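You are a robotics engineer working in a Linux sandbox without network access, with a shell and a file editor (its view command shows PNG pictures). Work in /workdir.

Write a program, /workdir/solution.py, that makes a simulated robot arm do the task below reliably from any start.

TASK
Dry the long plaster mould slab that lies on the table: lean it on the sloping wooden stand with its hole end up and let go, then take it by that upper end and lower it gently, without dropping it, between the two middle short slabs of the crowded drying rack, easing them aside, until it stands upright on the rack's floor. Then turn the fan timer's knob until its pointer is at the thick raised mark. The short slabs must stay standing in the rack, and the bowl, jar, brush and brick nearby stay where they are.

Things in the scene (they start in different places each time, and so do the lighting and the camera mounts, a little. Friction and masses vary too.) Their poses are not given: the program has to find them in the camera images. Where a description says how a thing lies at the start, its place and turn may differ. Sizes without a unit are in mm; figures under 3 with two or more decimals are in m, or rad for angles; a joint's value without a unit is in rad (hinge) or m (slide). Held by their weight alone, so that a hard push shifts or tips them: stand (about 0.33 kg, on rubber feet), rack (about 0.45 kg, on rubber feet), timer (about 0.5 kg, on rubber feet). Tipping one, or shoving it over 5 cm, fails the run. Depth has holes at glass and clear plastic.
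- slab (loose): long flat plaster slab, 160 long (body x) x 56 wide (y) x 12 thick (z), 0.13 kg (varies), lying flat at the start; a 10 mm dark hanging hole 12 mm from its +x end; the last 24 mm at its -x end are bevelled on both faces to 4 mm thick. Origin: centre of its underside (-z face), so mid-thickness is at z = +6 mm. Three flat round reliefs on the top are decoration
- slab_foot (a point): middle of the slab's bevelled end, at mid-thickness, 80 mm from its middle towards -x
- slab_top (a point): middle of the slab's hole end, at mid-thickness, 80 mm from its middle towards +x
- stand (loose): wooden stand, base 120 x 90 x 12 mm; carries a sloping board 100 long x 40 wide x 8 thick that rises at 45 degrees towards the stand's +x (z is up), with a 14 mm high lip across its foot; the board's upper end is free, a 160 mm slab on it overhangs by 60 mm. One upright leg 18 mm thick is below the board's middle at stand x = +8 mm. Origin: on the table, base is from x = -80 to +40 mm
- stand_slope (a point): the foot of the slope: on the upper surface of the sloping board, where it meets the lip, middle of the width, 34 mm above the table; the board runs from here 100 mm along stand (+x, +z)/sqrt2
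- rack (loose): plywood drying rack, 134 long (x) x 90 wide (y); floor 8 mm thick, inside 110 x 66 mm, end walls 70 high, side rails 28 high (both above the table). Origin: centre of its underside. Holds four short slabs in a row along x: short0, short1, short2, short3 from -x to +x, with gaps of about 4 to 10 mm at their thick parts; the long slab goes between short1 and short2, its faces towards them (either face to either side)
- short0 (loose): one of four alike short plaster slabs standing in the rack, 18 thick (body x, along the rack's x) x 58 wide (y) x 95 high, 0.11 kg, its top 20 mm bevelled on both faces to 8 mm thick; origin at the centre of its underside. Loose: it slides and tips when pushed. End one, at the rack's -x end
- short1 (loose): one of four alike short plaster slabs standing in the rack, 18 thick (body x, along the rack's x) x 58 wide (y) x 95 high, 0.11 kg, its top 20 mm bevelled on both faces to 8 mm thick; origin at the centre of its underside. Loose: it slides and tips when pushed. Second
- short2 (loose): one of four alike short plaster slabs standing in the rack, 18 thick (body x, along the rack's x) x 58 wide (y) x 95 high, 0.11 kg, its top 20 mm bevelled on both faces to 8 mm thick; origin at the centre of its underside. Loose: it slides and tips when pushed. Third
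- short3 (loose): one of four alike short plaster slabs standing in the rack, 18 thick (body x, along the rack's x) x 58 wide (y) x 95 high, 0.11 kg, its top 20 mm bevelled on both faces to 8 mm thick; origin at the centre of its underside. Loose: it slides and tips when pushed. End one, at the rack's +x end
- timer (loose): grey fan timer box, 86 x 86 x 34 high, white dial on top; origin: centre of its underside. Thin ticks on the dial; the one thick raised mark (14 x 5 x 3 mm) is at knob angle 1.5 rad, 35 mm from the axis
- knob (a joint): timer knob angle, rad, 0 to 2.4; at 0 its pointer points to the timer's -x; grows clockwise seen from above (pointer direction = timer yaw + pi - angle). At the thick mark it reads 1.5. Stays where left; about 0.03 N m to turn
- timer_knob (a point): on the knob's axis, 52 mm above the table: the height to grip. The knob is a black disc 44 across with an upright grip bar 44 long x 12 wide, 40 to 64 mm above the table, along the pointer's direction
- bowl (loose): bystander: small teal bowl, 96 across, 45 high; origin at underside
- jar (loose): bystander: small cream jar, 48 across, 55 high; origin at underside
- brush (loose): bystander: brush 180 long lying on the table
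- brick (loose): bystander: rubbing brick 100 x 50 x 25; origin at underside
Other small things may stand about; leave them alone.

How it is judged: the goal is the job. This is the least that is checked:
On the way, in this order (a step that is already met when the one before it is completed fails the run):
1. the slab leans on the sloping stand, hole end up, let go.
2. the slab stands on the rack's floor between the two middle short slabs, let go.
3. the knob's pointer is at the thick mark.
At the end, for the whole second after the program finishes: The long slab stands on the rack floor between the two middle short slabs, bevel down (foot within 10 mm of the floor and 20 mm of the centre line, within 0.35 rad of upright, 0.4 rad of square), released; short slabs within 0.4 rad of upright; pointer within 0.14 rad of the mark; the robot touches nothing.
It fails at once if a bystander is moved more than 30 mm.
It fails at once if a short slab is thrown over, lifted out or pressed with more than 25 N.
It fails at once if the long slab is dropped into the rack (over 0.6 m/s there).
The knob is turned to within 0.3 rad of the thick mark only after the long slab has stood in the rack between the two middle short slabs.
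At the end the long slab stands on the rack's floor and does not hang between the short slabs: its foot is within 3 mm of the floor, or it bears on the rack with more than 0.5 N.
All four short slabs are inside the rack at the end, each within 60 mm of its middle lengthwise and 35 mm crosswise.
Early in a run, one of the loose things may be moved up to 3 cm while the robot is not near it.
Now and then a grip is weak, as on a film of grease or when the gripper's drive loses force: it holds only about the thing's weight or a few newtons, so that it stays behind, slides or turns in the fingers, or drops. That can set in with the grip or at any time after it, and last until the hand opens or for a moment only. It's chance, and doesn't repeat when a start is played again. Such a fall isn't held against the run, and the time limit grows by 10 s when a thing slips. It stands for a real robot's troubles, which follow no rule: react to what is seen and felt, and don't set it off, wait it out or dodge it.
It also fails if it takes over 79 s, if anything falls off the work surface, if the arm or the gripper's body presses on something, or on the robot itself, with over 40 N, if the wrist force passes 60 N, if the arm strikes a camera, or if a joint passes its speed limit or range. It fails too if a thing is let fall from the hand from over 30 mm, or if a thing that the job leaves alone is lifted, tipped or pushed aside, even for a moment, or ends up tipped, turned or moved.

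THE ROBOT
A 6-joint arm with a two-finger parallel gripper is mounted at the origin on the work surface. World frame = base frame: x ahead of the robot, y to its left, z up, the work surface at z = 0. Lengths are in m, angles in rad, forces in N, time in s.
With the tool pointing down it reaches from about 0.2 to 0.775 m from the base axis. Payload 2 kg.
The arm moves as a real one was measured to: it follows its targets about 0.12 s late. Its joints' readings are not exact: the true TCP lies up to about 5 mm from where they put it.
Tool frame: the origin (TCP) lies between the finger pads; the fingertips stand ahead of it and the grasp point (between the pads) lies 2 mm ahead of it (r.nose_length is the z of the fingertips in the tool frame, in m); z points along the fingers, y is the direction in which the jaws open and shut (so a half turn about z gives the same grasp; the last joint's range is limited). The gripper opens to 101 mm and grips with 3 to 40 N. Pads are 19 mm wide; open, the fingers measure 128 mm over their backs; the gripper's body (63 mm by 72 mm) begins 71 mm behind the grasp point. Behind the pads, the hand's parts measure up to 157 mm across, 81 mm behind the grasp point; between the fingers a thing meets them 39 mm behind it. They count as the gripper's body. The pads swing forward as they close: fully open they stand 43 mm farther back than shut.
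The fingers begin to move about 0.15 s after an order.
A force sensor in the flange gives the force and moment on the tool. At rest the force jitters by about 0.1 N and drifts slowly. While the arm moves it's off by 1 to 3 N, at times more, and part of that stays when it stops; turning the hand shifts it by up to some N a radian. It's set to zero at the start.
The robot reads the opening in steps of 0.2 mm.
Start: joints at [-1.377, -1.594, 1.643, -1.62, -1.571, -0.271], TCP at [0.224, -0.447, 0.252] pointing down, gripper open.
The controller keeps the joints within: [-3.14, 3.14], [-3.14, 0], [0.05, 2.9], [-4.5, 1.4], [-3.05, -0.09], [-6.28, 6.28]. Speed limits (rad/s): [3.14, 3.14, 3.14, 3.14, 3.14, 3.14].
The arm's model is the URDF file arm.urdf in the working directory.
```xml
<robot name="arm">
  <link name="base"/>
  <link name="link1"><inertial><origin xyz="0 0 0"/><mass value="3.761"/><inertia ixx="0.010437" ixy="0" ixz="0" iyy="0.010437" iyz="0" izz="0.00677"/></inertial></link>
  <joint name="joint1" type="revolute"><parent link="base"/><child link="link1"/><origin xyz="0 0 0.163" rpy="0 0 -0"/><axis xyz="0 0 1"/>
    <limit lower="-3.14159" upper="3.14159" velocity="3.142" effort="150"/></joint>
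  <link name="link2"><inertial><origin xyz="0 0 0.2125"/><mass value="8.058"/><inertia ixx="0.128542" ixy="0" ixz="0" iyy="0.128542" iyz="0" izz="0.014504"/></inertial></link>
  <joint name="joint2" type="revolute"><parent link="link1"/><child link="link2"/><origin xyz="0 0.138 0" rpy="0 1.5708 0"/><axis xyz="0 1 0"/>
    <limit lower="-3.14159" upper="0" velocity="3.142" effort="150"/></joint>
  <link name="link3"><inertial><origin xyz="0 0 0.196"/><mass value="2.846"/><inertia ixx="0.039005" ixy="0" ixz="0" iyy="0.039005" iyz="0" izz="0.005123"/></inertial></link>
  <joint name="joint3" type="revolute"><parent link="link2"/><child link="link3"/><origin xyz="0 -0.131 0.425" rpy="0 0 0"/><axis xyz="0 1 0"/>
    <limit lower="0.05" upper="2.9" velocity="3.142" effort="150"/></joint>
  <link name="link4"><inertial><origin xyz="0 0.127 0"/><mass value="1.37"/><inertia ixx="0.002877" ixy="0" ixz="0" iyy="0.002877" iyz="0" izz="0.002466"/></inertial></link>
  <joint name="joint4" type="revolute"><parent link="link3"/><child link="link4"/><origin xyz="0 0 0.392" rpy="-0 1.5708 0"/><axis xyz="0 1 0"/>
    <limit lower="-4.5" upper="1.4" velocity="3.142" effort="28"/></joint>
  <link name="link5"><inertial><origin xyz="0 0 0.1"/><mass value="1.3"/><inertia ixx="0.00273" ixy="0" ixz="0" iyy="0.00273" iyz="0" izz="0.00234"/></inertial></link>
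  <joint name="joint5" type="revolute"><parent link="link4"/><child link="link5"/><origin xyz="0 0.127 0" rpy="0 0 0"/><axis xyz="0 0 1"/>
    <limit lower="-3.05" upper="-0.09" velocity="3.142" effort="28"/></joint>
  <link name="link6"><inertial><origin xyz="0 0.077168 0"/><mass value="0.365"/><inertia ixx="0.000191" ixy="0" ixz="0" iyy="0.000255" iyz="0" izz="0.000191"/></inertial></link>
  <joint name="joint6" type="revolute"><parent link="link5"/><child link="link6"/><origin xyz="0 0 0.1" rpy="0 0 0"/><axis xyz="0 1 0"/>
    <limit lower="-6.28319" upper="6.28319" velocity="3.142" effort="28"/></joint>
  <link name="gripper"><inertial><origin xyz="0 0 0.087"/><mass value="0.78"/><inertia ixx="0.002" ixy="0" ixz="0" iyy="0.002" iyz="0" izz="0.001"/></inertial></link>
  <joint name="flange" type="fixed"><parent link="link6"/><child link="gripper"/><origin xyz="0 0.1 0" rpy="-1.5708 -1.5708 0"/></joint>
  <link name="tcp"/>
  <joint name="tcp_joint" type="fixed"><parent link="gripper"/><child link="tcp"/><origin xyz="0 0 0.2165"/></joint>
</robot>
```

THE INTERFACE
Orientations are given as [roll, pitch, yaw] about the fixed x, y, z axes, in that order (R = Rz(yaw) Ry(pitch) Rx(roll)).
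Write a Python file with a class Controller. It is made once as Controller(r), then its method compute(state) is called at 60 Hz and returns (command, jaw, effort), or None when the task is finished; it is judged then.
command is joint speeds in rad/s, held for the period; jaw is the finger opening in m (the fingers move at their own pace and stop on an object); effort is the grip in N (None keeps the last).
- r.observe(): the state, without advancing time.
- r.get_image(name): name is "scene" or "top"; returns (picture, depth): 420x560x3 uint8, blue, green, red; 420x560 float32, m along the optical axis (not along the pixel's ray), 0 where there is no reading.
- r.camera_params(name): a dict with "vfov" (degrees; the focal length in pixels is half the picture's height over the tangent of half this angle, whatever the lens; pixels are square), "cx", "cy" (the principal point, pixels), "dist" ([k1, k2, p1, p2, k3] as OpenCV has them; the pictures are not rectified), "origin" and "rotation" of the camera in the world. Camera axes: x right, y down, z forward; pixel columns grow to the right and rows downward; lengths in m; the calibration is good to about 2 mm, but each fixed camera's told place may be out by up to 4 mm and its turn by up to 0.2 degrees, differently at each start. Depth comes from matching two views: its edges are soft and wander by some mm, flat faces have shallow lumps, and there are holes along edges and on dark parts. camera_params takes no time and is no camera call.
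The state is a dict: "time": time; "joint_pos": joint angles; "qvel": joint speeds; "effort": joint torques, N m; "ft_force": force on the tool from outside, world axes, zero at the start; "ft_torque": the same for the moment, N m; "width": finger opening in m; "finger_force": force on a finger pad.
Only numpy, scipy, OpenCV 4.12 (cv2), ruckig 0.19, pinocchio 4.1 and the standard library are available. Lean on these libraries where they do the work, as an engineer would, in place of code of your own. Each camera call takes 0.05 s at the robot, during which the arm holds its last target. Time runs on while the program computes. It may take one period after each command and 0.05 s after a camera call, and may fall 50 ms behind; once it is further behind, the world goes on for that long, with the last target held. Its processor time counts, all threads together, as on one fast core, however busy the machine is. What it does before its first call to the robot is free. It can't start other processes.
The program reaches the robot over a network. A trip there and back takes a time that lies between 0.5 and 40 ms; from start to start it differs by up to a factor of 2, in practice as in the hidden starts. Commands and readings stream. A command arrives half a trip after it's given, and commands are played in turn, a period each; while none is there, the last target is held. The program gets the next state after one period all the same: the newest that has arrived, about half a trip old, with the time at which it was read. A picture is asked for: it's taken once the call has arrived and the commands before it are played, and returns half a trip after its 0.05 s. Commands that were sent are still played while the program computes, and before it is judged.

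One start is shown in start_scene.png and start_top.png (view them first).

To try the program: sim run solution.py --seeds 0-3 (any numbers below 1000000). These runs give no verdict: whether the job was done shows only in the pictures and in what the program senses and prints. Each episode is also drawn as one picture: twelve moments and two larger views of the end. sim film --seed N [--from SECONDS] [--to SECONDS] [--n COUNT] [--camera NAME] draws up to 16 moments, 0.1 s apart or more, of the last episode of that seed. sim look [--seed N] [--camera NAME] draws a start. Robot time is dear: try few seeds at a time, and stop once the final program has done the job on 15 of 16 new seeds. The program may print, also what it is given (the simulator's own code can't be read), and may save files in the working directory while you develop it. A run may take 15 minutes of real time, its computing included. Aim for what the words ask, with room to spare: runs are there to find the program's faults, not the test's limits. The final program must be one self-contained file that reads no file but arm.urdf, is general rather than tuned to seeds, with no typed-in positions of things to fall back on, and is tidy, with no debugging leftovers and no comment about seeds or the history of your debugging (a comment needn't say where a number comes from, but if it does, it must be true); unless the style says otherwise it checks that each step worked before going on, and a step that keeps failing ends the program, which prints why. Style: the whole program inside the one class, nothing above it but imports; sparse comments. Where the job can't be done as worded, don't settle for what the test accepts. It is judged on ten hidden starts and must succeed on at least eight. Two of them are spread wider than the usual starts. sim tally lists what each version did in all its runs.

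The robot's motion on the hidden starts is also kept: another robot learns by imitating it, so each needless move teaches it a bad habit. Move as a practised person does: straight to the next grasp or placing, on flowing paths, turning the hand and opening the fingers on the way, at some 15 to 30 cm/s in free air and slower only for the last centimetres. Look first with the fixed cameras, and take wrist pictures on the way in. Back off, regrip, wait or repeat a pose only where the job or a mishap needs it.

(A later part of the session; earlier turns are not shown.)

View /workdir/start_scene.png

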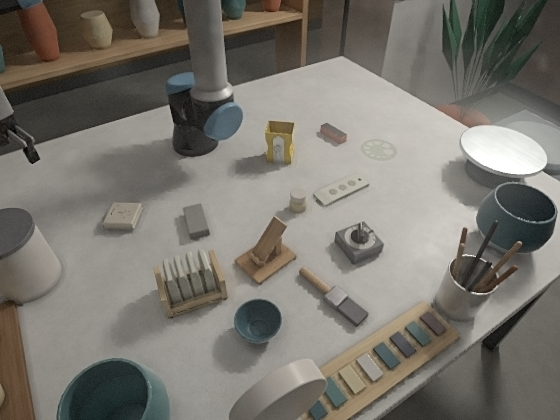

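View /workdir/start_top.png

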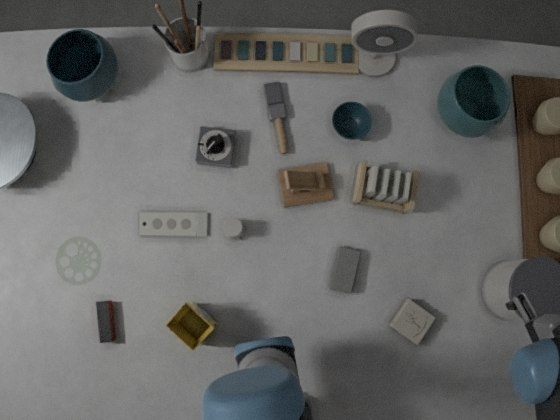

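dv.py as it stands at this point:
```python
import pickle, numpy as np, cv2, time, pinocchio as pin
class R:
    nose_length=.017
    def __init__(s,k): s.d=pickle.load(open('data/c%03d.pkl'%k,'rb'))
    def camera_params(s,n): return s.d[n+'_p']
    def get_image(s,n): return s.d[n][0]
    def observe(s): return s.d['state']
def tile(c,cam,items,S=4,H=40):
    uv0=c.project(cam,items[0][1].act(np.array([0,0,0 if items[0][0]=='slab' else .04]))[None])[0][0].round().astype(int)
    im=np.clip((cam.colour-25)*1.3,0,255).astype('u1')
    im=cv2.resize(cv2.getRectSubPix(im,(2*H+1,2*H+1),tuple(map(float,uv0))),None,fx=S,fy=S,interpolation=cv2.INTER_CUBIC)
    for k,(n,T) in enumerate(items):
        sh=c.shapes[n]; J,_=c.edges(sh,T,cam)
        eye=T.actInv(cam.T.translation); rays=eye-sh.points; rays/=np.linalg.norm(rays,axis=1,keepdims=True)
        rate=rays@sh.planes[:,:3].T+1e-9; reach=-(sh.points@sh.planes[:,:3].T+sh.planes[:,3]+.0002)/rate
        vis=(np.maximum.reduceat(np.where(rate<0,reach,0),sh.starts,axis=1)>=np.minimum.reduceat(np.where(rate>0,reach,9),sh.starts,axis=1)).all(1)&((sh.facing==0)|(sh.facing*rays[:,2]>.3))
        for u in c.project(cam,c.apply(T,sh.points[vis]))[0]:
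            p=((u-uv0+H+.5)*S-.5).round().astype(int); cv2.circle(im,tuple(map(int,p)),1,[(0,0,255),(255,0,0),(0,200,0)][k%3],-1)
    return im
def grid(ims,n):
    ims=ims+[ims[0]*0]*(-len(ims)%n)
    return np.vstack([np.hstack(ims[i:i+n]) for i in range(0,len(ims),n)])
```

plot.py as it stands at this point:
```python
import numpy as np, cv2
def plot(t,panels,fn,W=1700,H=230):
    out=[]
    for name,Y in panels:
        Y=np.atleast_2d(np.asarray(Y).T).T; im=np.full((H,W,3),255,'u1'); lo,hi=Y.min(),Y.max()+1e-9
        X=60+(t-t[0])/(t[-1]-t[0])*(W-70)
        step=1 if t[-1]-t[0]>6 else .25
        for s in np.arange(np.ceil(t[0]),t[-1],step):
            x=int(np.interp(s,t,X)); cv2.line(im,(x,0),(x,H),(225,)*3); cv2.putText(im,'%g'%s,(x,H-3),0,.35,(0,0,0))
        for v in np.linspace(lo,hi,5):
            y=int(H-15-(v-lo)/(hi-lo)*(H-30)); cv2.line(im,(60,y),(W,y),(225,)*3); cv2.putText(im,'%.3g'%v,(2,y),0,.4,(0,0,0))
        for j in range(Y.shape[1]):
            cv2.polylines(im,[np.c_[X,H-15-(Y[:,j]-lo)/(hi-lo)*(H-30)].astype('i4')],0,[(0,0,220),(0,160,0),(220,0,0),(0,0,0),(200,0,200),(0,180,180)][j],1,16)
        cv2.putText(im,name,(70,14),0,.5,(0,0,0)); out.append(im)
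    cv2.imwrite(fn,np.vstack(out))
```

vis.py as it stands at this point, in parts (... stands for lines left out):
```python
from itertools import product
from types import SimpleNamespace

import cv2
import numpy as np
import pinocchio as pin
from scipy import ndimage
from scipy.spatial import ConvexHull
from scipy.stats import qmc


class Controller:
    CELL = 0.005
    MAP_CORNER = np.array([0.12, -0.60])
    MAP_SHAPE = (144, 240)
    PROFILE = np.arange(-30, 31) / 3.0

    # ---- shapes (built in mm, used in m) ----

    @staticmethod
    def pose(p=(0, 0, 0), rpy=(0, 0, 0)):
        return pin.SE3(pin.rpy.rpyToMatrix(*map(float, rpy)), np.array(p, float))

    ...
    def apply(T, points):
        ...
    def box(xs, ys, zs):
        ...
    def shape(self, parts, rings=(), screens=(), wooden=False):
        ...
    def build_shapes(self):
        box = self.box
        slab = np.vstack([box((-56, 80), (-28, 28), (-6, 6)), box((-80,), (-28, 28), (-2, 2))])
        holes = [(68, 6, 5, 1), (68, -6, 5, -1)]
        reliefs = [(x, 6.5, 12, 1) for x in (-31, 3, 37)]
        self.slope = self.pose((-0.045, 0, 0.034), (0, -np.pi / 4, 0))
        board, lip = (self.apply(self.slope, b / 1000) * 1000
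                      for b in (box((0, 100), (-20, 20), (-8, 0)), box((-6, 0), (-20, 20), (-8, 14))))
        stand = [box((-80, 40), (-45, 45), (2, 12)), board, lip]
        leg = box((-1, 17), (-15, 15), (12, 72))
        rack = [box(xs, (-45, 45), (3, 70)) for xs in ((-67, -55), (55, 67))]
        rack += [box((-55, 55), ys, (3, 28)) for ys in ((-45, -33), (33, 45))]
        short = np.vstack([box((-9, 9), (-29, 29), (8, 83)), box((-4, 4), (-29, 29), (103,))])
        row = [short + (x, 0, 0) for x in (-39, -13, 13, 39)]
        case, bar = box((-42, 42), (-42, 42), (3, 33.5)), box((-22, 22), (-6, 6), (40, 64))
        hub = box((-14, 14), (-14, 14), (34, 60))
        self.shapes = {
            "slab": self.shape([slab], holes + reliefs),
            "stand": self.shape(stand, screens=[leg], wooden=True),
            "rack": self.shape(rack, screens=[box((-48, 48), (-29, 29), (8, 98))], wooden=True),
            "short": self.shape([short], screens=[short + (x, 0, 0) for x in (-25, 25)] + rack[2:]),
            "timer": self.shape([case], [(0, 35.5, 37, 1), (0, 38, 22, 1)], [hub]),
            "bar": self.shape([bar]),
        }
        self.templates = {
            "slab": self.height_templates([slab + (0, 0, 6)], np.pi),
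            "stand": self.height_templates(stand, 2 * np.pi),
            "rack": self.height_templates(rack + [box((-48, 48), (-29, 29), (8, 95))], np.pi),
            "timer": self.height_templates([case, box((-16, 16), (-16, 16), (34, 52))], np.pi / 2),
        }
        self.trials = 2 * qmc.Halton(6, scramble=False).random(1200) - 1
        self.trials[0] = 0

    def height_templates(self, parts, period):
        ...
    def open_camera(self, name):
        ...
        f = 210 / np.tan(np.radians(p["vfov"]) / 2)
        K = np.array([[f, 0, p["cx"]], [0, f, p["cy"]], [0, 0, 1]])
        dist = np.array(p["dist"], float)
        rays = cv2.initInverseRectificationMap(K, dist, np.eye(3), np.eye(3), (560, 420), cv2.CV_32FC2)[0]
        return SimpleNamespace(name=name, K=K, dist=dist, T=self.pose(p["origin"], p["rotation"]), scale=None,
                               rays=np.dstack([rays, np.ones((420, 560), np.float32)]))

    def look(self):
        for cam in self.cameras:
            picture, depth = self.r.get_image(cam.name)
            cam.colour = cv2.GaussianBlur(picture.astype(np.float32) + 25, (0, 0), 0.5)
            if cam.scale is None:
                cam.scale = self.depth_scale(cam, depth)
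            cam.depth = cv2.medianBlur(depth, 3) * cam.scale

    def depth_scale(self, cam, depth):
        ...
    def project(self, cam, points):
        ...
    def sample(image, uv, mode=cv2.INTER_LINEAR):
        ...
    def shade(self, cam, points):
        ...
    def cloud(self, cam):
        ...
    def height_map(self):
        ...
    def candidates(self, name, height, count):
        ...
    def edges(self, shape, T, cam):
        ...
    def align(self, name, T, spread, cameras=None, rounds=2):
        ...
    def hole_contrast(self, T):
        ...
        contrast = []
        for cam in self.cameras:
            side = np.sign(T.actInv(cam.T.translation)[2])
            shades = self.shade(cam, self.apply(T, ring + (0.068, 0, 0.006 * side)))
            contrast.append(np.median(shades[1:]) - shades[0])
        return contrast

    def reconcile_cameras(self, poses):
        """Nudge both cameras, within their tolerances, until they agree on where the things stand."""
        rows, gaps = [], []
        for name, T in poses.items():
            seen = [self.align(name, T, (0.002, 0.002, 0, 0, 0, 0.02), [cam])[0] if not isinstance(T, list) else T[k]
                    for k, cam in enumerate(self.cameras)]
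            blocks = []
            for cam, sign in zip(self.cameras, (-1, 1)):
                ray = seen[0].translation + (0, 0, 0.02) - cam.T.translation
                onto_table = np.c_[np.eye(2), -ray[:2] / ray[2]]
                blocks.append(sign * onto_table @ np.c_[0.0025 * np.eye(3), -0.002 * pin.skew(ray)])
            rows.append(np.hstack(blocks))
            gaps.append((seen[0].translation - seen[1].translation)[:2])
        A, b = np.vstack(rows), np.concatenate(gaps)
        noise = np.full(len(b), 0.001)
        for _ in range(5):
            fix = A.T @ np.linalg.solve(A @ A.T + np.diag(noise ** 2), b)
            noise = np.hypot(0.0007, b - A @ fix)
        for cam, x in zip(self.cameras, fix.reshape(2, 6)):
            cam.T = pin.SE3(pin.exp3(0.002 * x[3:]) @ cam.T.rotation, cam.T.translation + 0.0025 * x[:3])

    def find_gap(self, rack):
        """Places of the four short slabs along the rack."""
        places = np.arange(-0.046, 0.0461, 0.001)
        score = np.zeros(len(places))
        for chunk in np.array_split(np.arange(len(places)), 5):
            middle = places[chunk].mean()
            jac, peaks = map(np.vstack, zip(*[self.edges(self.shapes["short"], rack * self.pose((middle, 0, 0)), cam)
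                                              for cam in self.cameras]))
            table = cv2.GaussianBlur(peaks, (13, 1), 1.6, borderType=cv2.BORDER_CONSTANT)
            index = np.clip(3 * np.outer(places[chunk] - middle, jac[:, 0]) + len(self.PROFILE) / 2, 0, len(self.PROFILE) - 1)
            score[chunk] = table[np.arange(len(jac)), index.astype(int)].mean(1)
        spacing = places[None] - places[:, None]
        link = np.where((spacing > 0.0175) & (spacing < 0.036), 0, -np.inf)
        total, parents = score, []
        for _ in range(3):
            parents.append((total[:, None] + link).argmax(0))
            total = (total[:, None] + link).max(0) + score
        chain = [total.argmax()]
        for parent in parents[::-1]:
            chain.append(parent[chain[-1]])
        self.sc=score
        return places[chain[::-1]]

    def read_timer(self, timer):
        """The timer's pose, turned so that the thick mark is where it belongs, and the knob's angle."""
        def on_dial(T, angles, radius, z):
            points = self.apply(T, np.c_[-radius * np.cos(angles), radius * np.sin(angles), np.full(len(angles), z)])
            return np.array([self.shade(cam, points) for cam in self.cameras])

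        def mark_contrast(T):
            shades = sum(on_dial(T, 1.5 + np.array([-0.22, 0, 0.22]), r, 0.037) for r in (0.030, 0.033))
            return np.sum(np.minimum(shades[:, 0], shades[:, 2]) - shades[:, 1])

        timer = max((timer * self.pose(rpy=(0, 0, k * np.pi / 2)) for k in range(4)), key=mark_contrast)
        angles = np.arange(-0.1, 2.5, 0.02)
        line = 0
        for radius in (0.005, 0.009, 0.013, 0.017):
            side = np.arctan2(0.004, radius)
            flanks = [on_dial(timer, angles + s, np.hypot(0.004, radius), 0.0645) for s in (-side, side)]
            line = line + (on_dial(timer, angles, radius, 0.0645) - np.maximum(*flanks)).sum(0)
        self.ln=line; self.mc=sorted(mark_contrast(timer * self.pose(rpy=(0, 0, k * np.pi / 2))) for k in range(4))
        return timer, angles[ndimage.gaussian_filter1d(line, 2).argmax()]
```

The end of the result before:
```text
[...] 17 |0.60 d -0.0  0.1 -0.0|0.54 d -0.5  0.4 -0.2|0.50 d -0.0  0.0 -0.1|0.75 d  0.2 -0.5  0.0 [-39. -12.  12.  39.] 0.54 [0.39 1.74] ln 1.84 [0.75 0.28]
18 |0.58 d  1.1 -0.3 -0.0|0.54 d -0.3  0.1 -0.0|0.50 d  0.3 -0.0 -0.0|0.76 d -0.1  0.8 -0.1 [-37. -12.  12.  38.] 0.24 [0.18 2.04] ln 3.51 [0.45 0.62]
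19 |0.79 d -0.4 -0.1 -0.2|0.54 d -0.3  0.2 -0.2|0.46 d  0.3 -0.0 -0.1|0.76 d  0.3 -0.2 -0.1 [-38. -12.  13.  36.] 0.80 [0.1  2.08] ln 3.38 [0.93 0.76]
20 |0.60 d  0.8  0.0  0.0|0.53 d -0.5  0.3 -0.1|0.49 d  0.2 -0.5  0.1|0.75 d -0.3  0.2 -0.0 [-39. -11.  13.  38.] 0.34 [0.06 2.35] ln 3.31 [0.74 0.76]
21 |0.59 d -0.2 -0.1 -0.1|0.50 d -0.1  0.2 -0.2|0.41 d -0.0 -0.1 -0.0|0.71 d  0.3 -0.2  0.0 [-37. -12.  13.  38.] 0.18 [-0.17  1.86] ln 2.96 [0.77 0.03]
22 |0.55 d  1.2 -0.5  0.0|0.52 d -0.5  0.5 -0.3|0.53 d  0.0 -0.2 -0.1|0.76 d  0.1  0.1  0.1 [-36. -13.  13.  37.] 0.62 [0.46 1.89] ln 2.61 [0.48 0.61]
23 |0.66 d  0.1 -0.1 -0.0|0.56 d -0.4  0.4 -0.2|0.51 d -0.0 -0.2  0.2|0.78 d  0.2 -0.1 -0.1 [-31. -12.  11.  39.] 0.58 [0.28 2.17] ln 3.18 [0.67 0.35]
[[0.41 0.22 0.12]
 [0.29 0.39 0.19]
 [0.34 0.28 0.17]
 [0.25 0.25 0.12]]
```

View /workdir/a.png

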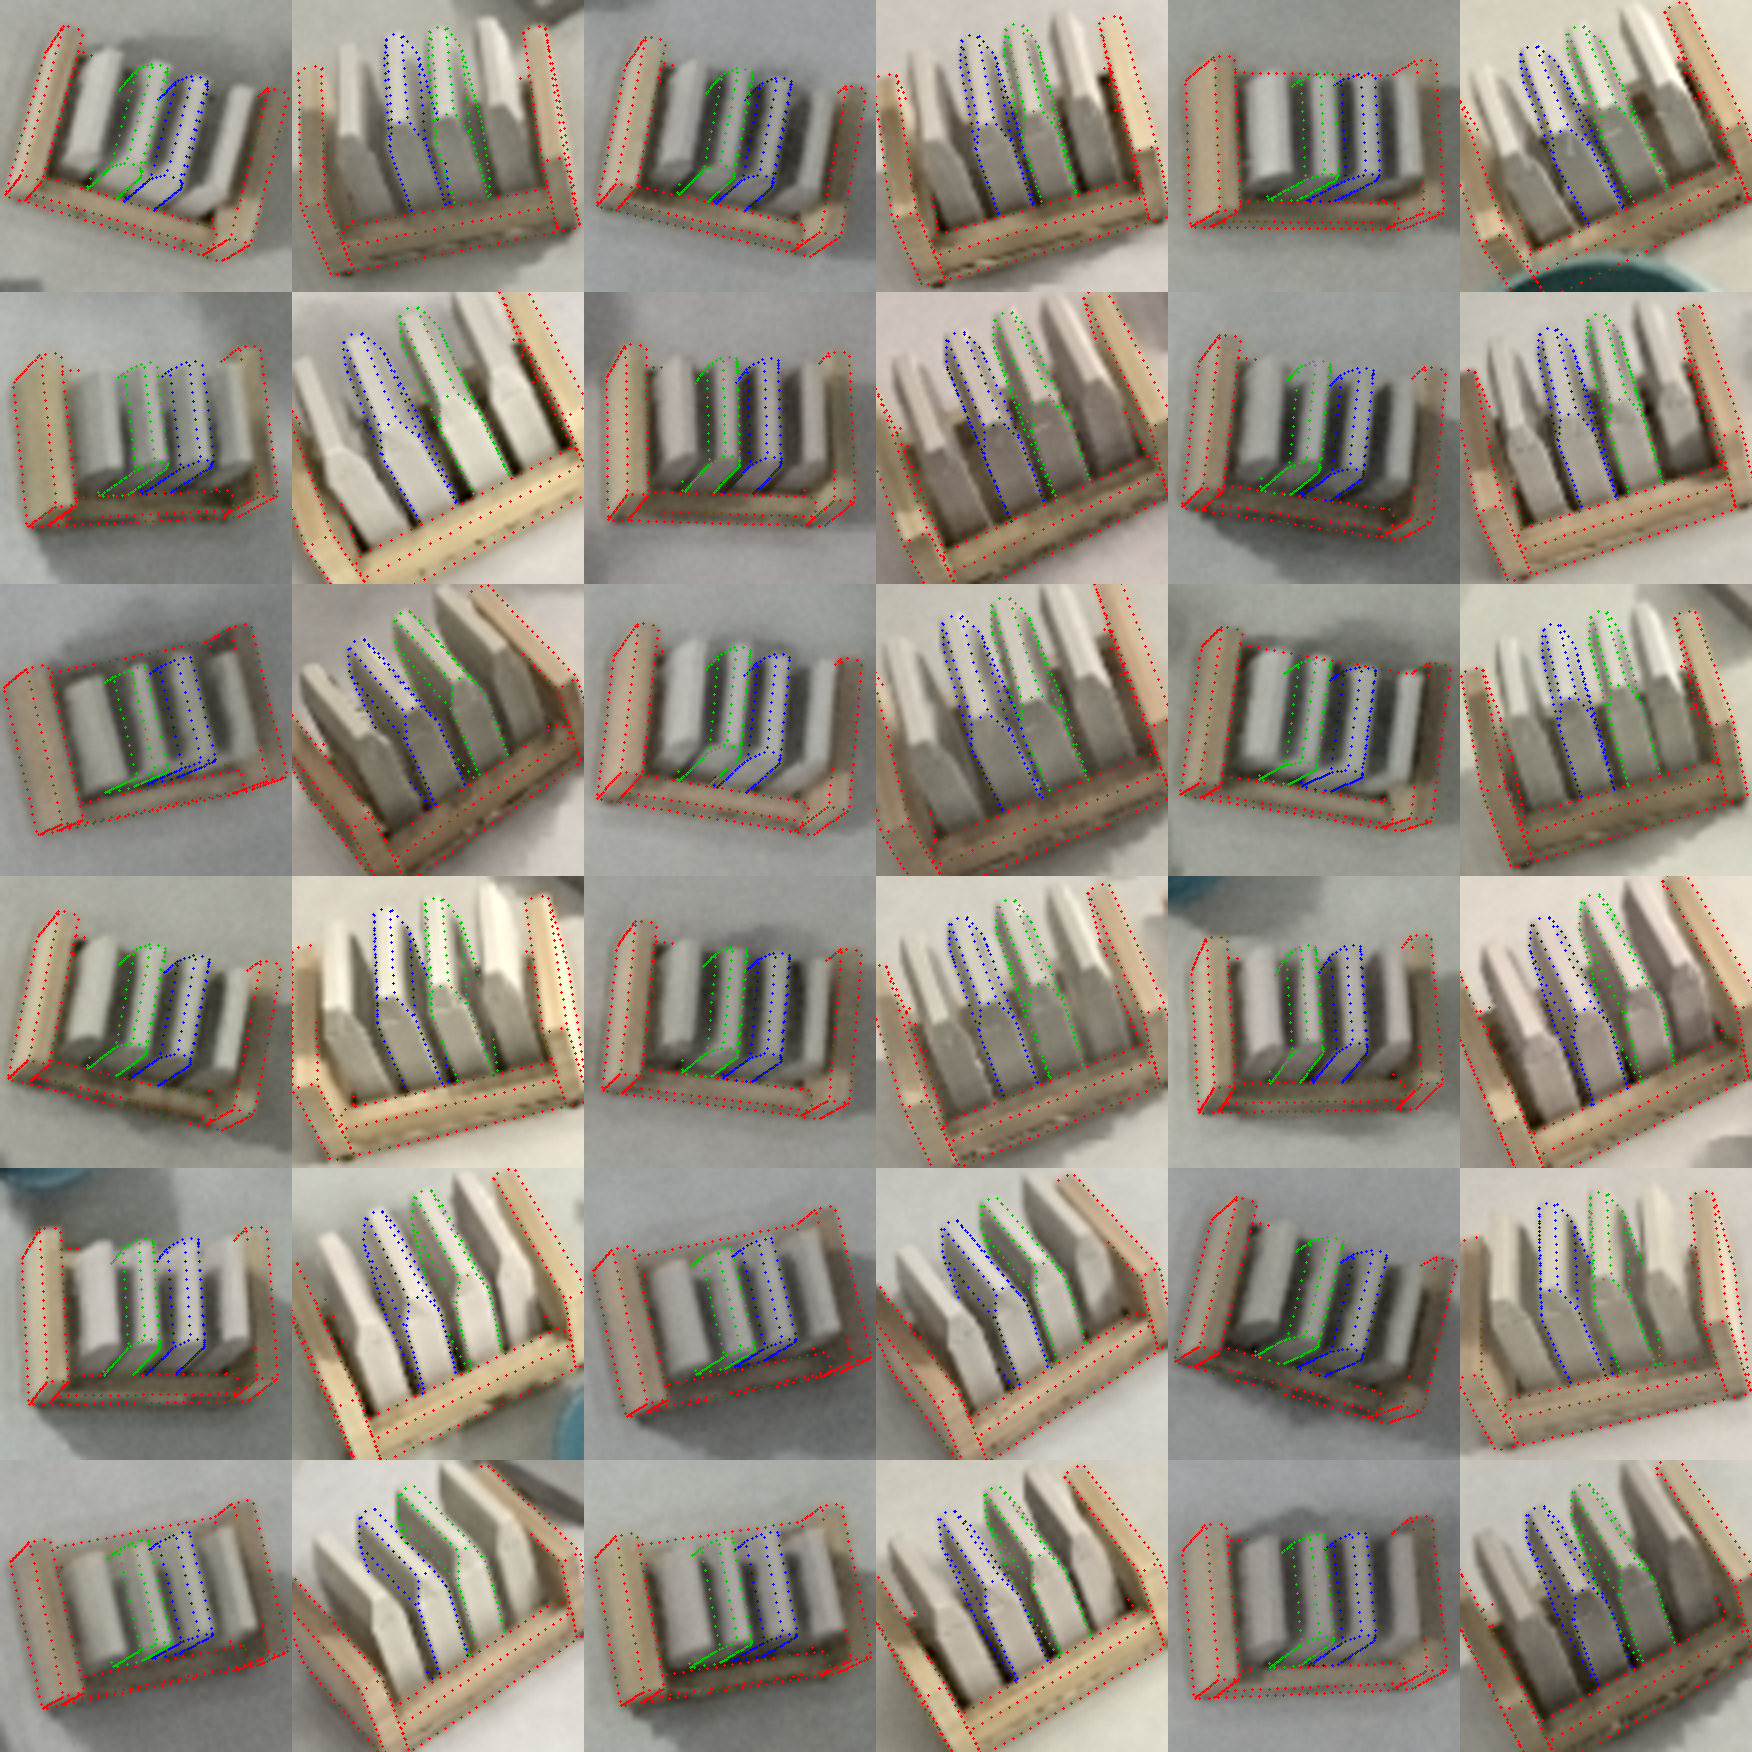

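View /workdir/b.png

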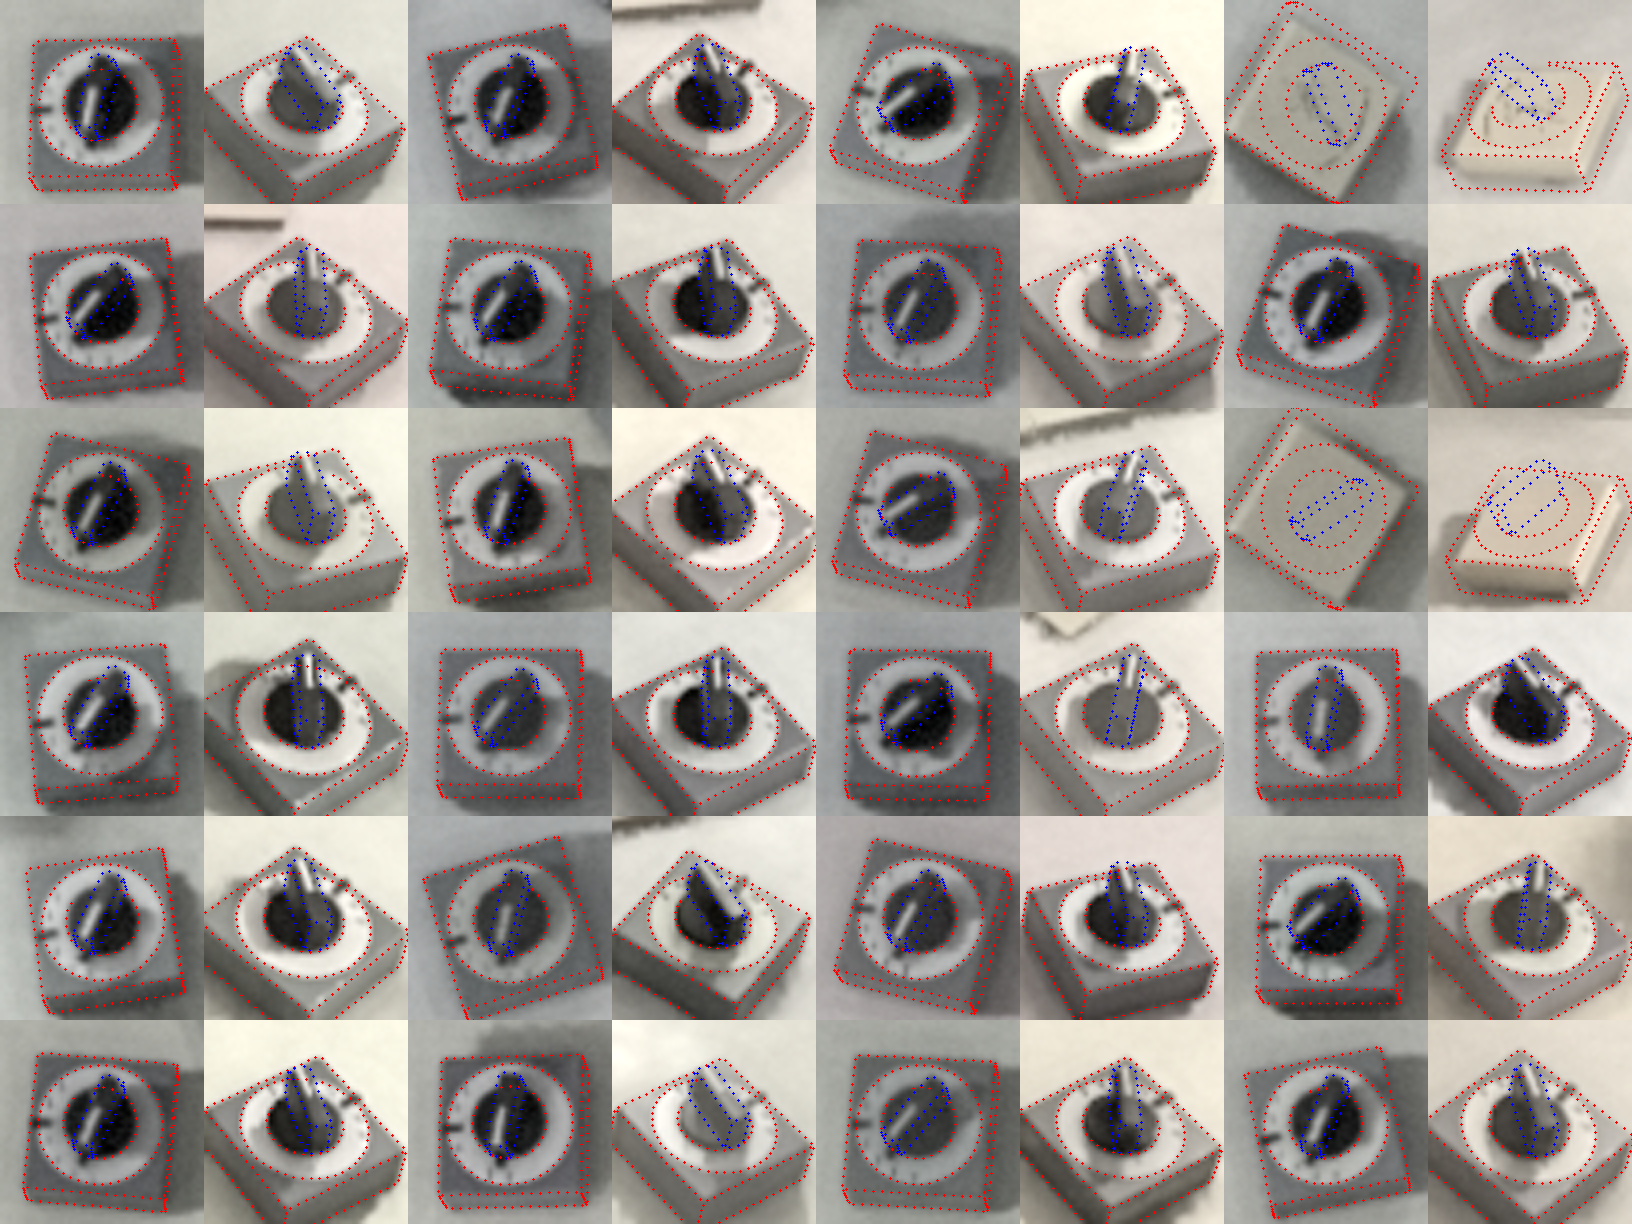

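```bash
cd /workdir; python - <<'E'
v=open('vis.py').read()
v=v.replace("from scipy import ndimage","from ruckig import InputParameter, Ruckig, Trajectory\nfrom scipy import ndimage")
v=v[:v.index("    def reconcile_cameras")]+'''    def reconcile_cameras(self, sightings):
        """Nudge both cameras, within their tolerances, until they agree on where the things stand."""
        rows, gaps = [], []
        for first, second in sightings:
            blocks = []
            for cam, sign in zip(self.cameras, (-1, 1)):
                ray = first.translation + (0, 0, 0.02) - cam.T.translation
                onto_table = np.c_[np.eye(2), -ray[:2] / ray[2]]
                blocks.append(sign * onto_table @ np.c_[0.0025 * np.eye(3), -0.002 * pin.skew(ray)])
            rows.append(np.hstack(blocks))
            gaps.append((first.translation - second.translation)[:2])
'''+v[v.index("        A, b = np.vstack(rows)"):]
v=v.replace("        self.sc=score\n","").replace("        self.ln=line; self.mc=sorted(mark_contrast(timer * self.pose(rpy=(0, 0, k * np.pi / 2))) for k in range(4))\n","")
v=v.replace('''"""Places of the four short slabs along the rack."""''','''"""Where along the rack the gap between the two middle short slabs is."""''').replace("return places[chain[::-1]]","return places[chain[1:3]].mean()")
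v=v.replace('''            "bar": self.shape([bar]),\n''','').replace("case, bar = box((-42, 42), (-42, 42), (3, 33.5)), box((-22, 22), (-6, 6), (40, 64))","case = box((-42, 42), (-42, 42), (3, 33.5))")
v=v.replace("        row = [short + (x, 0, 0) for x in (-39, -13, 13, 39)]\n","")
v=v.replace('''    def look(self):
        for cam in self.cameras:''','''    def look(self, cameras=None):
        for cam in cameras or self.cameras:''')
v=v.replace("            cam.depth = cv2.medianBlur(depth, 3) * cam.scale\n","            cam.depth = cv2.medianBlur(depth, 3) * cam.scale\n")
job='''
    DT = 1 / 60
    UP = np.array([0.0, 0.0, 1.0])
    FIRM, LIGHT = 30.0, 8.0
    MARK = 1.5

    def __init__(self, r):
        self.r = r
        cv2.setNumThreads(1)
        self.model = pin.buildModelFromUrdf("arm.urdf")
        self.data = self.model.createData()
        self.tcp_frame = self.model.getFrameId("tcp")
        self.build_shapes()
        self.state = r.observe()
        self.cameras = [self.open_camera(name) for name in ("top", "scene")]
        self.q = np.array(self.state["joint_pos"])
        self.goal = self.forward(self.q)
        self.legs = []
        self.jaw, self.effort = self.state["width"], self.LIGHT
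        self.wrench, self.zero = np.zeros(6), np.zeros(6)
        self.bias = np.zeros(3)
        self.things, self.fits = {}, {}
        self.job = self.work()

    def compute(self, state):
        self.state = state
        self.wrench += 0.5 * (np.r_[state["ft_force"], state["ft_torque"]] - self.wrench)
        try:
            next(self.job)
        except StopIteration:
            return None
        except RuntimeError as reason:
            print("Stopped:", reason)
            return None
        return self.joint_speeds(), self.jaw, self.effort

    # ---- the job ----

    def work(self):
        self.survey()
        for _ in range(8):
            place = self.slab_place()
            if place == "rack":
                break
            if place == "stand":
                done = (yield from self.take_by_end()) and (yield from self.put_in_rack())
            elif place == "wedged":
                done = (yield from self.take_by_end()) and (yield from self.put_in_rack())
            else:
                done = (yield from self.pick_up()) and (yield from self.lean_on_stand())
            if not done:
                raise RuntimeError("lost")
        else:
            raise RuntimeError("the slab could not be stood in the rack")
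        for _ in range(3):
            if (yield from self.turn_knob()):
                print("Done: the slab stands in the rack and the pointer is at the mark.")
                return
        raise RuntimeError("the knob could not be turned to the mark")

    def slab_place(self):
        slab = self.things["slab"]
        foot = slab.act(np.array([-0.08, 0, 0]))
        on_slope = self.things["stand"] * self.slope
        x, y, z = on_slope.actInv(foot)
        if slab.rotation[:, 0] @ on_slope.rotation[:, 0] > 0.98 and abs(x) < 0.012 and abs(y) < 0.015 and abs(z) < 0.014:
            return "stand"
        x, y, z = self.things["rack"].actInv(foot)
        if slab.rotation[2, 0] > 0.94 and abs(x) < 0.015 and abs(y) < 0.025 and z < 0.1:
            return "rack" if z < 0.0125 else "wedged"
        return "loose"

    def pick_up(self):
        def grasp():
            slab = self.things["slab"]
            down = -slab.rotation[:, 2] * np.sign(slab.rotation[2, 2])
            tips = slab.act(np.array([0.004, 0, 0])) + 0.0025 * down
            return self.hand_pose(tips, down, slab.rotation[:, 1], 0.056)

        self.jaw, self.effort = 0.08, self.LIGHT
        self.travel(self.backed(grasp(), 0.045), None, self.UP)
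        yield from self.run(0.22)
        self.look(self.cameras[1:])
        self.refresh("slab", self.cameras[1:])
        self.move(grasp(), 0.12)
        yield from self.run(0.05)
        if not (yield from self.close(0.056)):
            return False
        self.grip = self.goal.actInv(self.to_robot(self.things["slab"]))
        self.look()
        self.refresh("stand")
        return True

    def lean_on_stand(self):
        def seat(up_slope, off_board):
            face_up = np.pi * (self.grip.rotation[2, 2] > 0)
            return self.things["stand"] * self.slope * self.pose((0.08 + up_slope, 0, 0.006 + off_board), (face_up, 0, 0))

        self.travel(self.to_robot(seat(0.014, 0.024)) * self.grip.inverse(), self.UP, self.UP, self.grip)
        if not (yield from self.carry(0.056)):
            return False
        self.look()
        self.refresh("stand")
        self.see_grip((0.012, 0.008, 0.008, 0.02, 0.12, 0.02))
        self.effort = self.LIGHT
        self.tare()
        self.move(self.to_robot(seat(0.003, 0.002)) * self.grip.inverse(), 0.08)
        if not (yield from self.run(0.12, lambda: self.force()[2] > 5)):
            self.move(self.to_robot(seat(0.0, -0.002)) * self.grip.inverse(), 0.01)
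            yield from self.run(0, lambda: self.force()[2] > 2.5)
        yield from self.release(0.078)
        self.look()
        self.things["slab"], fit = self.align("slab", seat(0, 0), (0.008, 0.008, 0.002, 0.02, 0.02, 0.08))
        return fit > 0.3

    def take_by_end(self):
        slab = self.things["slab"]
        normal = slab.rotation[:, 2] * np.sign(slab.rotation[2, 2])
        tips = slab.act(np.array([0.052, 0, 0])) + 0.0015 * normal
        grasp = self.hand_pose(tips, -slab.rotation[:, 0], normal, 0.012)
        self.travel(self.backed(grasp, 0.04), -self.goal.rotation[:, 2], slab.rotation[:, 0], avoid=slab)
        yield from self.run(0.8)
        self.jaw = 0.042
        yield from self.run(0.25)
        self.move(grasp, 0.1)
        yield from self.run(0.05)
        if not (yield from self.close(0.012)):
            return False
        self.grip = self.goal.actInv(self.to_robot(slab))
        self.grip.translation[1] = 0
        self.look()
        self.refresh("rack")
        self.gap = self.find_gap(self.things["rack"])
        return True

    def put_in_rack(self):
        def upright(foot_height):
            options = [self.to_robot(self.things["rack"] * self.pose((self.gap, 0, foot_height + 0.08), (0, -np.pi / 2, yaw)))
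                       * self.grip.inverse() for yaw in (0, np.pi)]
            return max(options, key=lambda T: np.trace(T.rotation.T @ self.goal.rotation))

        self.travel(upright(0.128), self.UP, self.UP, self.grip)
        if not (yield from self.carry(0.012)):
            return False
        self.look()
        self.see_grip((0.012, 0.008, 0.008, 0.02, 0.01, 0.05))
        self.effort = self.LIGHT
        self.tare()
        self.move(upright(0.106), 0.08)
        yield from self.run(0.15)
        floor = upright(0.008).translation[2]
        speed, drag = 0.03, 0.0
        while True:
            left = self.goal.translation[2] - floor
            push = self.force()[2]
            if left > 0.003:
                drag = push
            elif push > drag + 4 or left < -0.005:
                break
            wanted = np.clip(3 * (left - 0.002), 0.008, 0.06) * np.clip(1 - push / 14, -0.3, 1)
            speed += 0.3 * (wanted - speed)
            self.goal.translation[2] -= speed * self.DT
            yield
        self.halt()
        yield from self.release(0.036)
        self.look()
        expected = self.to_vision(self.goal * self.grip)
        self.things["slab"], fit = self.align("slab", expected, (0.012, 0.005, 0.006, 0.04, 0.08, 0.04))
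        return fit > 0.25

    def turn_knob(self):
        self.refresh("timer")
        timer, angle = self.read_timer(self.things["timer"])
        across = timer.rotation @ (np.sin(angle), np.cos(angle), 0)
        grasp = self.hand_pose(timer.act(np.array([0, 0, 0.047])), -self.UP, across, 0.012)
        self.jaw, self.effort = 0.036, self.LIGHT
        self.travel(self.backed(grasp, 0.035), self.UP, self.UP, avoid=self.things["slab"])
        yield from self.run(0.25)
        self.move(grasp, 0.1)
        yield from self.run(0.05)
        if (yield from self.close(0.012, 20.0)):
            self.move(pin.SE3(pin.exp3((angle - self.MARK) * self.UP) @ self.goal.rotation, self.goal.translation), 0.24)
            yield from self.run()
            yield from self.settle()
        yield from self.release(0.036)
        self.move(self.backed(self.goal, 0.09), 0.2)
        yield from self.run()
        self.look()
        self.refresh("timer")
        return abs(self.read_timer(self.things["timer"])[1] - self.MARK) < 0.08

    # ---- the hand ----

    def reach(self, width):
        """How far the fingertips stand ahead of the TCP; they swing on links of about 55 mm."""
        return self.r.nose_length - 0.0549 + np.sqrt(0.055 ** 2 - (0.0033 + min(width, 0.101) / 2) ** 2)

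    def hand_pose(self, tips, pointing, across, width):
        """The tool pose that has the fingertips at a seen point, by the shorter turn of the hand."""
        options = [np.c_[np.cross(y, pointing), y, pointing] for y in (across, -across)]
        rotation = max(options, key=lambda R: np.trace(R.T @ self.goal.rotation))
        return self.to_robot(pin.SE3(rotation, tips - self.reach(width) * pointing))

    def backed(self, T, distance):
        return T * self.pose((0, 0, -distance))

    def to_robot(self, T):
        return pin.SE3(T.rotation, T.translation - self.bias)

    def to_vision(self, T):
        return pin.SE3(T.rotation, T.translation + self.bias)

    def tare(self):
        self.zero = self.wrench.copy()

    def force(self):
        return (self.wrench - self.zero)[:3]

    def close(self, size, effort=FIRM):
        """Shut lightly, giving way if the swinging tips touch down, then squeeze."""
        self.jaw, self.effort = 0.0, self.LIGHT
        widths = []
        for tick in range(120):
            widths.append(self.state["width"])
            pointing = self.goal.rotation[:, 2]
            if tick == 10:
                self.tare()
            pressed = tick > 10 and -self.force() @ pointing > 6
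            if pressed:
                self.goal.translation -= 0.012 * self.DT * pointing
            elif tick > 18 and widths[-4] - widths[-1] < 0.0003 and (self.state["finger_force"] > 2 or tick > 50):
                break
            yield
        self.effort = effort
        yield
        return abs(self.state["width"] - size) < 0.005

    def release(self, width):
        self.jaw = width
        for _ in range(60):
            yield
            if self.state["width"] > width - 0.008:
                break

    def carry(self, size):
        lost = yield from self.run(0, lambda: self.state["width"] < size - 0.006)
        yield from self.settle()
        return not lost

    def see_grip(self, spread):
        """Measure the slab in the hand. What the jaws fix shows how arm and cameras disagree."""
        expected = self.to_vision(self.goal * self.grip)
        seen, fit = self.align("slab", expected, spread)
        across = self.goal.rotation[:, 1]
        self.bias = self.bias + across * (across @ (seen.translation - self.to_vision(self.goal).translation))
        self.grip = self.goal.actInv(self.to_robot(seen))
        return fit

    # ---- motion: overlapping legs that add up to the goal pose ----

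    def forward(self, q):
        pin.framesForwardKinematics(self.model, self.data, q)
        return self.data.oMf[self.tcp_frame].copy()

    def target(self):
        position, rotation = self.goal.translation.copy(), self.goal.rotation
        for leg in self.legs[::-1]:
            done = leg.timing.at_time(min(leg.time, leg.timing.duration))[0][0]
            rest = np.array([np.interp(done, leg.progress, column) for column in leg.rest.T])
            position -= rest[:3]
            rotation = pin.exp3(-rest[3:]) @ rotation
        return pin.SE3(rotation, position)

    def joint_speeds(self):
        for leg in self.legs:
            leg.time += self.DT
        self.legs = [leg for leg in self.legs if leg.time < leg.timing.duration]
        target, q = self.target(), self.q.copy()
        for _ in range(2):
            T = self.forward(q)
            jac = pin.computeFrameJacobian(self.model, self.data, q, self.tcp_frame, pin.LOCAL_WORLD_ALIGNED)
            error = np.r_[target.translation - T.translation, pin.log3(target.rotation @ T.rotation.T)]
            q += np.linalg.solve(jac.T @ jac + 1e-5 * np.eye(6), jac.T @ error)
        q = np.clip(q, self.model.lowerPositionLimit + 0.03, self.model.upperPositionLimit - 0.03)
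        step = (q - self.q) / max(1, abs(q - self.q).max() / (2.5 * self.DT))
        self.q = self.q + step
        return step / self.DT

    def follow(self, points, turned, T, speed):
        """Start a leg through points; turned is the share of the turn to T that is made at each."""
        turn = pin.log3(T.rotation @ self.goal.rotation.T)
        rest = np.c_[points[-1] - points, np.outer(1 - turned, turn)]
        steps = np.linalg.norm(np.diff(rest, axis=0) * (1, 1, 1, 0.17, 0.17, 0.17), axis=1)
        progress = np.r_[0, np.cumsum(steps + 1e-9)]
        limits, timing = InputParameter(1), Trajectory(1)
        limits.current_position, limits.target_position = [0.0], [progress[-1]]
        limits.max_velocity, limits.max_acceleration, limits.max_jerk = [speed], [0.8], [5.0]
        Ruckig(1).calculate(limits, timing)
        self.legs.append(SimpleNamespace(rest=rest, progress=progress, timing=timing, time=0.0))
        self.goal = T.copy()

    def move(self, T, speed):
        self.follow(np.array([self.goal.translation, T.translation]), np.array([0.0, 1.0]), T, speed)

    def travel(self, T, leave, arrive, grip=None, avoid=None):
        """Start on the shortest arch to T that keeps the hand, and the slab in it, clear of things."""
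        terrain = self.terrain.copy()
        if avoid is not None:
            self.stamp(terrain, self.apply(avoid, self.shapes["slab"].points))
        terrain = ndimage.gaussian_filter(ndimage.maximum_filter(terrain, 7), 1)
        body = self.hand_points(self.jaw if grip is None else self.state["width"])
        if grip is not None:
            body = np.vstack([body, self.apply(grip, self.box(np.linspace(-0.08, 0.08, 7), (-0.028, 0, 0.028), (0,)))])
        a, b = self.goal.translation, T.translation
        s = np.linspace(0, 1, 201)[:, None]
        turned = (s * s * (3 - 2 * s))[:, 0]
        turn = pin.log3(T.rotation @ self.goal.rotation.T)
        swept = np.array([body @ (pin.exp3(u * turn) @ self.goal.rotation).T for u in turned[::8]])
        lifts = (0.03, 0.06, 0.09, 0.13, 0.18, 0.24)
        arches = []
        for first, last in product(lifts if leave is not None else (0,), lifts):
            out = a + (first * leave if leave is not None else (b - a) * (0.3, 0.3, 0))
            path = (1 - s) ** 3 * a + 3 * s * (1 - s) ** 2 * out + 3 * s * s * (1 - s) * (b + last * arrive) + s ** 3 * b
            points = swept + path[::8, None] + self.bias
            intrusion = np.maximum(self.height_at(terrain, points) + 0.018 - points[..., 2], 0).max(1)
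            steps = np.linalg.norm(np.diff(path[::8], axis=0), axis=1)
            arches.append((steps @ (1 + 300 * (intrusion[1:] + intrusion[:-1])), path))
        self.follow(min(arches, key=lambda arch: arch[0])[1], turned, T, 0.29)

    def hand_points(self, width):
        tip, half = self.reach(width), width / 2
        rows = [(0.01, half, tip), (0.01, half + 0.014, tip), (0.012, half + 0.022, tip - 0.035),
                (0.015, 0.05 + 0.56 * half, -0.079), (0.032, 0.036, -0.069), (0.045, 0.045, -0.2)]
        return np.vstack([self.box((-x, x), (-y, y), (z,)) for x, y, z in rows])

    def cells(self, points):
        index = np.rint((points[..., :2] - self.MAP_CORNER) / self.CELL).astype(int)
        return tuple(np.clip(index[..., k], 0, self.MAP_SHAPE[k] - 1) for k in range(2))

    def height_at(self, terrain, points):
        return terrain[self.cells(points)]

    def stamp(self, terrain, points):
        np.maximum.at(terrain, self.cells(points), points[:, 2])

    def run(self, lead=0.0, stop=None):
        """Follow the legs until lead seconds before their end. True if stop() cut them short."""
        while any(leg.timing.duration - leg.time > lead for leg in self.legs):
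            if stop and stop():
                self.halt()
                return True
            yield
        return False

    def halt(self):
        self.goal, self.legs = self.forward(np.array(self.state["joint_pos"])), []

    def settle(self):
        for _ in range(20):
            if abs(self.q - self.state["joint_pos"]).max() < 0.001:
                break
            yield

    # ---- finding things ----

    def survey(self):
        self.look()
        height = self.height_map()
        sightings = {name: self.detect(name, height) for name in self.templates}
        self.reconcile_cameras(sightings.values())
        for name, seen in sightings.items():
            self.things[name] = self.align(name, seen[1], (0.008, 0.008, 0, 0, 0, 0.08))[0]
        self.reconcile_cameras([[self.align(name, T, (0.002, 0.002, 0, 0, 0, 0.02), [cam], 1)[0] for cam in self.cameras]
                                for name, T in self.things.items()])
        for name, T in self.things.items():
            self.things[name], self.fits[name] = self.align(name, T, (0.003, 0.003, 0, 0, 0, 0.03), rounds=1)
            if self.fits[name] < 0.3:
                raise RuntimeError(f"the {name} was not found")
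        self.terrain = ndimage.median_filter(height, 3)

    def detect(self, name, height):
        """A thing's pose on the table as each camera has it."""
        found = []
        matches = self.candidates(name, height, 4)
        for misfit, T in matches:
            if misfit > matches[0][0] + 0.12:
                break
            starts = [T * self.pose((0, 0, 0.006), (0, 0, yaw)) for yaw in (0, np.pi)] if name == "slab" else [T]
            for start in starts:
                poses, fits = zip(*[self.align(name, start, (0.013, 0.013, 0, 0, 0, 0.14), [cam]) for cam in self.cameras])
                hole = np.clip(self.hole_contrast(poses[0])[0], 0, 0.4) if name == "slab" else 0
                found.append((np.mean(fits) + hole - misfit, poses))
        return max(found, key=lambda match: match[0])[1]

    def refresh(self, name, cameras=None):
        """Fit a thing on the table again; search farther if it has been moved."""
        old = self.things[name]
        T, fit = self.align(name, old, (0.004, 0.004, 0, 0, 0, 0.04), cameras)
        if fit < 0.85 * self.fits[name]:
            for x, y in product((-0.022, 0, 0.022), repeat=2):
                other, score = self.align(name, old * self.pose((x, y, 0)), (0.013, 0.013, 0, 0, 0, 0.2), cameras)
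                if score > fit + 0.03:
                    T, fit = other, score
            self.stamp(self.terrain, self.apply(T, self.shapes[name].points))
        self.things[name] = T
'''
k="    PROFILE = np.arange(-30, 31) / 3.0\n"
open('solution.py','w').write(v.replace(k,k+job[1:]))
E
cat > hook.py <<'E'

import pickle as _pk, glob as _gl, time as _tm
_Base=Controller
class Controller(_Base):
    def __init__(s,r):
        s.L=[];s.looks=[];s.ev=[];s.id=len(_gl.glob('/workdir/logs/*.pkl')); s.quiet=True
        open('/workdir/logs/%03d.pkl'%s.id,'wb').close(); print('log',s.id)
        super().__init__(r)
    def say(s,*a): print('%5.2f'%s.state['time'],*a)
    def save(s): _pk.dump((np.array(s.L),s.looks,[(c.K,c.dist,c.T.homogeneous,c.scale) for c in s.cameras]),open('/workdir/logs/%03d.pkl'%s.id,'wb'))
    def look(s,cameras=None):
        super().look(cameras); s.looks.append(dict(t=s.state['time'],im=[(c.colour,c.depth) for c in s.cameras],fits=[],tool=s.goal.homogeneous,w=s.state['width']))
    def rec(s,n,T): s.looks[-1]['fits'].append((n,T.homogeneous))
    def refresh(s,n,cameras=None):
        o=s.things[n]; super().refresh(n,cameras); T=s.things[n]; s.rec(n,T); d=(T.translation-o.translation)[:2]*1e3; a=pin.log3(T.rotation@o.rotation.T)[2]
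        f=s.align(n,T,(.001,.001,0,0,0,.01),cameras,1)[1]
        if np.hypot(*d)>1 or abs(a)>.015 or f<.85*s.fits[n]: s.say('refresh',n,d.round(1),'%.3f fit %.2f/%.2f'%(a,f,s.fits[n]))
    def see_grip(s,*a):
        g=s.grip.copy(); e=s.to_vision(s.goal*g); f=super().see_grip(*a); T=s.to_vision(s.goal*s.grip); s.rec('slab',T); d=e.actInv(T)
        s.say('grip fit',np.round(f,2),(d.translation*1e3).round(1),pin.log3(d.rotation).round(3),'bias',(s.bias*1e3).round(1)); return f
    def slab_place(s):
        p=super().slab_place(); T=s.things['slab']; s.rec('slab',T); f=T.act(np.array([-.08,0,0]))
        ref={'stand':s.things['stand']*s.slope,'loose':pin.SE3.Identity()}.get(p,s.things['rack'])
        s.say('place',p,(ref.actInv(f)*1e3).round(1),(ref.rotation.T@T.rotation[:,0]).round(2),'fit %.2f'%s.align('slab',T,[.001]*6,None,1)[1]); return p
    def read_timer(s,T):
        o=super().read_timer(T); s.say('knob %.2f'%o[1]); return o
    def close(s,*a):
        ok=yield from super().close(*a)
        if not ok or not s.quiet: s.say('close',ok,s.state['width'])
        return ok
    def compute(s,st):
        t=_tm.process_time()
        try: o=super().compute(st)
        except Exception: s.save(); raise
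        s.L.append(np.r_[st['time'],s.target().translation,s.forward(np.array(st['joint_pos'])).translation,s.wrench-s.zero,s.jaw,st['width'],st['finger_force'],s.effort,_tm.process_time()-t,st['joint_pos']])
        if o is None or (np.linalg.norm((s.wrench-s.zero)[:3])>35 and len(s.L)%3==0 and not getattr(s,'sv',0)): s.sv=o is not None; s.save()
        return o
E
cat > go.sh <<'E'
#!/bin/bash
cd /workdir; mkdir -p logs; cat solution.py hook.py $2 > dev.py; sim run dev.py --seeds $1 | grep -v -e 'printed:' -e 'drawn, picture' | sed 's/(forces smoothed.*limit)//'
E
chmod +x go.sh
cat > show.py <<'E'
import sys; from dv import *; from plot import plot; from solution import Controller as C; from types import SimpleNamespace as NS
def load(i):
    L,looks,cams=pickle.load(open('logs/%03d.pkl'%i,'rb')); c=C.__new__(C); c.build_shapes()
    c.cameras=[NS(K=K,dist=d,T=pin.SE3(T),scale=s,rays=np.dstack([cv2.initInverseRectificationMap(K,d,np.eye(3),np.eye(3),(560,420),cv2.CV_32FC2)[0],np.ones((420,560),'f4')])) for K,d,T,s in cams]
    return c,L,looks
def setim(c,lk):
    for cam,(a,b) in zip(c.cameras,lk['im']): cam.colour,cam.depth=a,b
if __name__=='__main__':
    c,L,looks=load(int(sys.argv[1]))
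    if len(sys.argv)>2: L=L[(L[:,0]>float(sys.argv[2]))&(L[:,0]<float(sys.argv[3]))]
    sp=np.r_[0,np.linalg.norm(np.diff(L[:,4:7],axis=0),axis=1)/np.maximum(np.diff(L[:,0]),1/60)]
    plot(L[:,0],[('z',L[:,[3,6]]),('speed',sp),('F',L[:,7:10]),('M',L[:,10:13]),('w',L[:,13:15]),('ff',L[:,15:17]),('cpu',L[:,17])],'a.png',H=190)
    ims=[]
    for lk in looks:
        setim(c,lk)
        for n,T in lk['fits']:
            if n=='slab' or lk is looks[-1]: ims+=[tile(c,cam,[(n,pin.SE3(T))],4,50) for cam in c.cameras]
    cv2.imwrite('b.png',grid(ims,4))
E
./go.sh 0; ls -t pics | head -1
```

```text
seed 0: stopped at 24.52 s: the force at the wrist passed 60 N (24.52 s, 0.23 s of it while the program computed)
  peaks : {'wrist_N': 65.08, 'joint_speed': 0.51}
    log 0
     0.07 place loose [432. 191.   6.] [0.27 0.96 0.  ] fit 0.82
     6.80 grip fit 0.74 [-1.5  0.4 -0.5] [-0.001 -0.015 -0.005] bias [-0.3 -0.1  0. ]
     8.16 place stand [ 0.7 -0.   5.9] [ 1. -0. -0.] fit 0.72
    13.22 grip fit 0.72 [-2.4  0.5 -1.1] [-0.002  0.001 -0.005] bias [-0.  1. -0.]
    16.77 place rack [1.7 0.3 6.8] [-0.01 -0.    1.  ] fit 0.58
    16.77 knob 0.24
    22.82 refresh timer [-0.8 -1. ] -0.006 fit 0.71/0.72
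    22.82 knob 1.06
    22.82 knob 1.06
1 run
film_27_0.png
```

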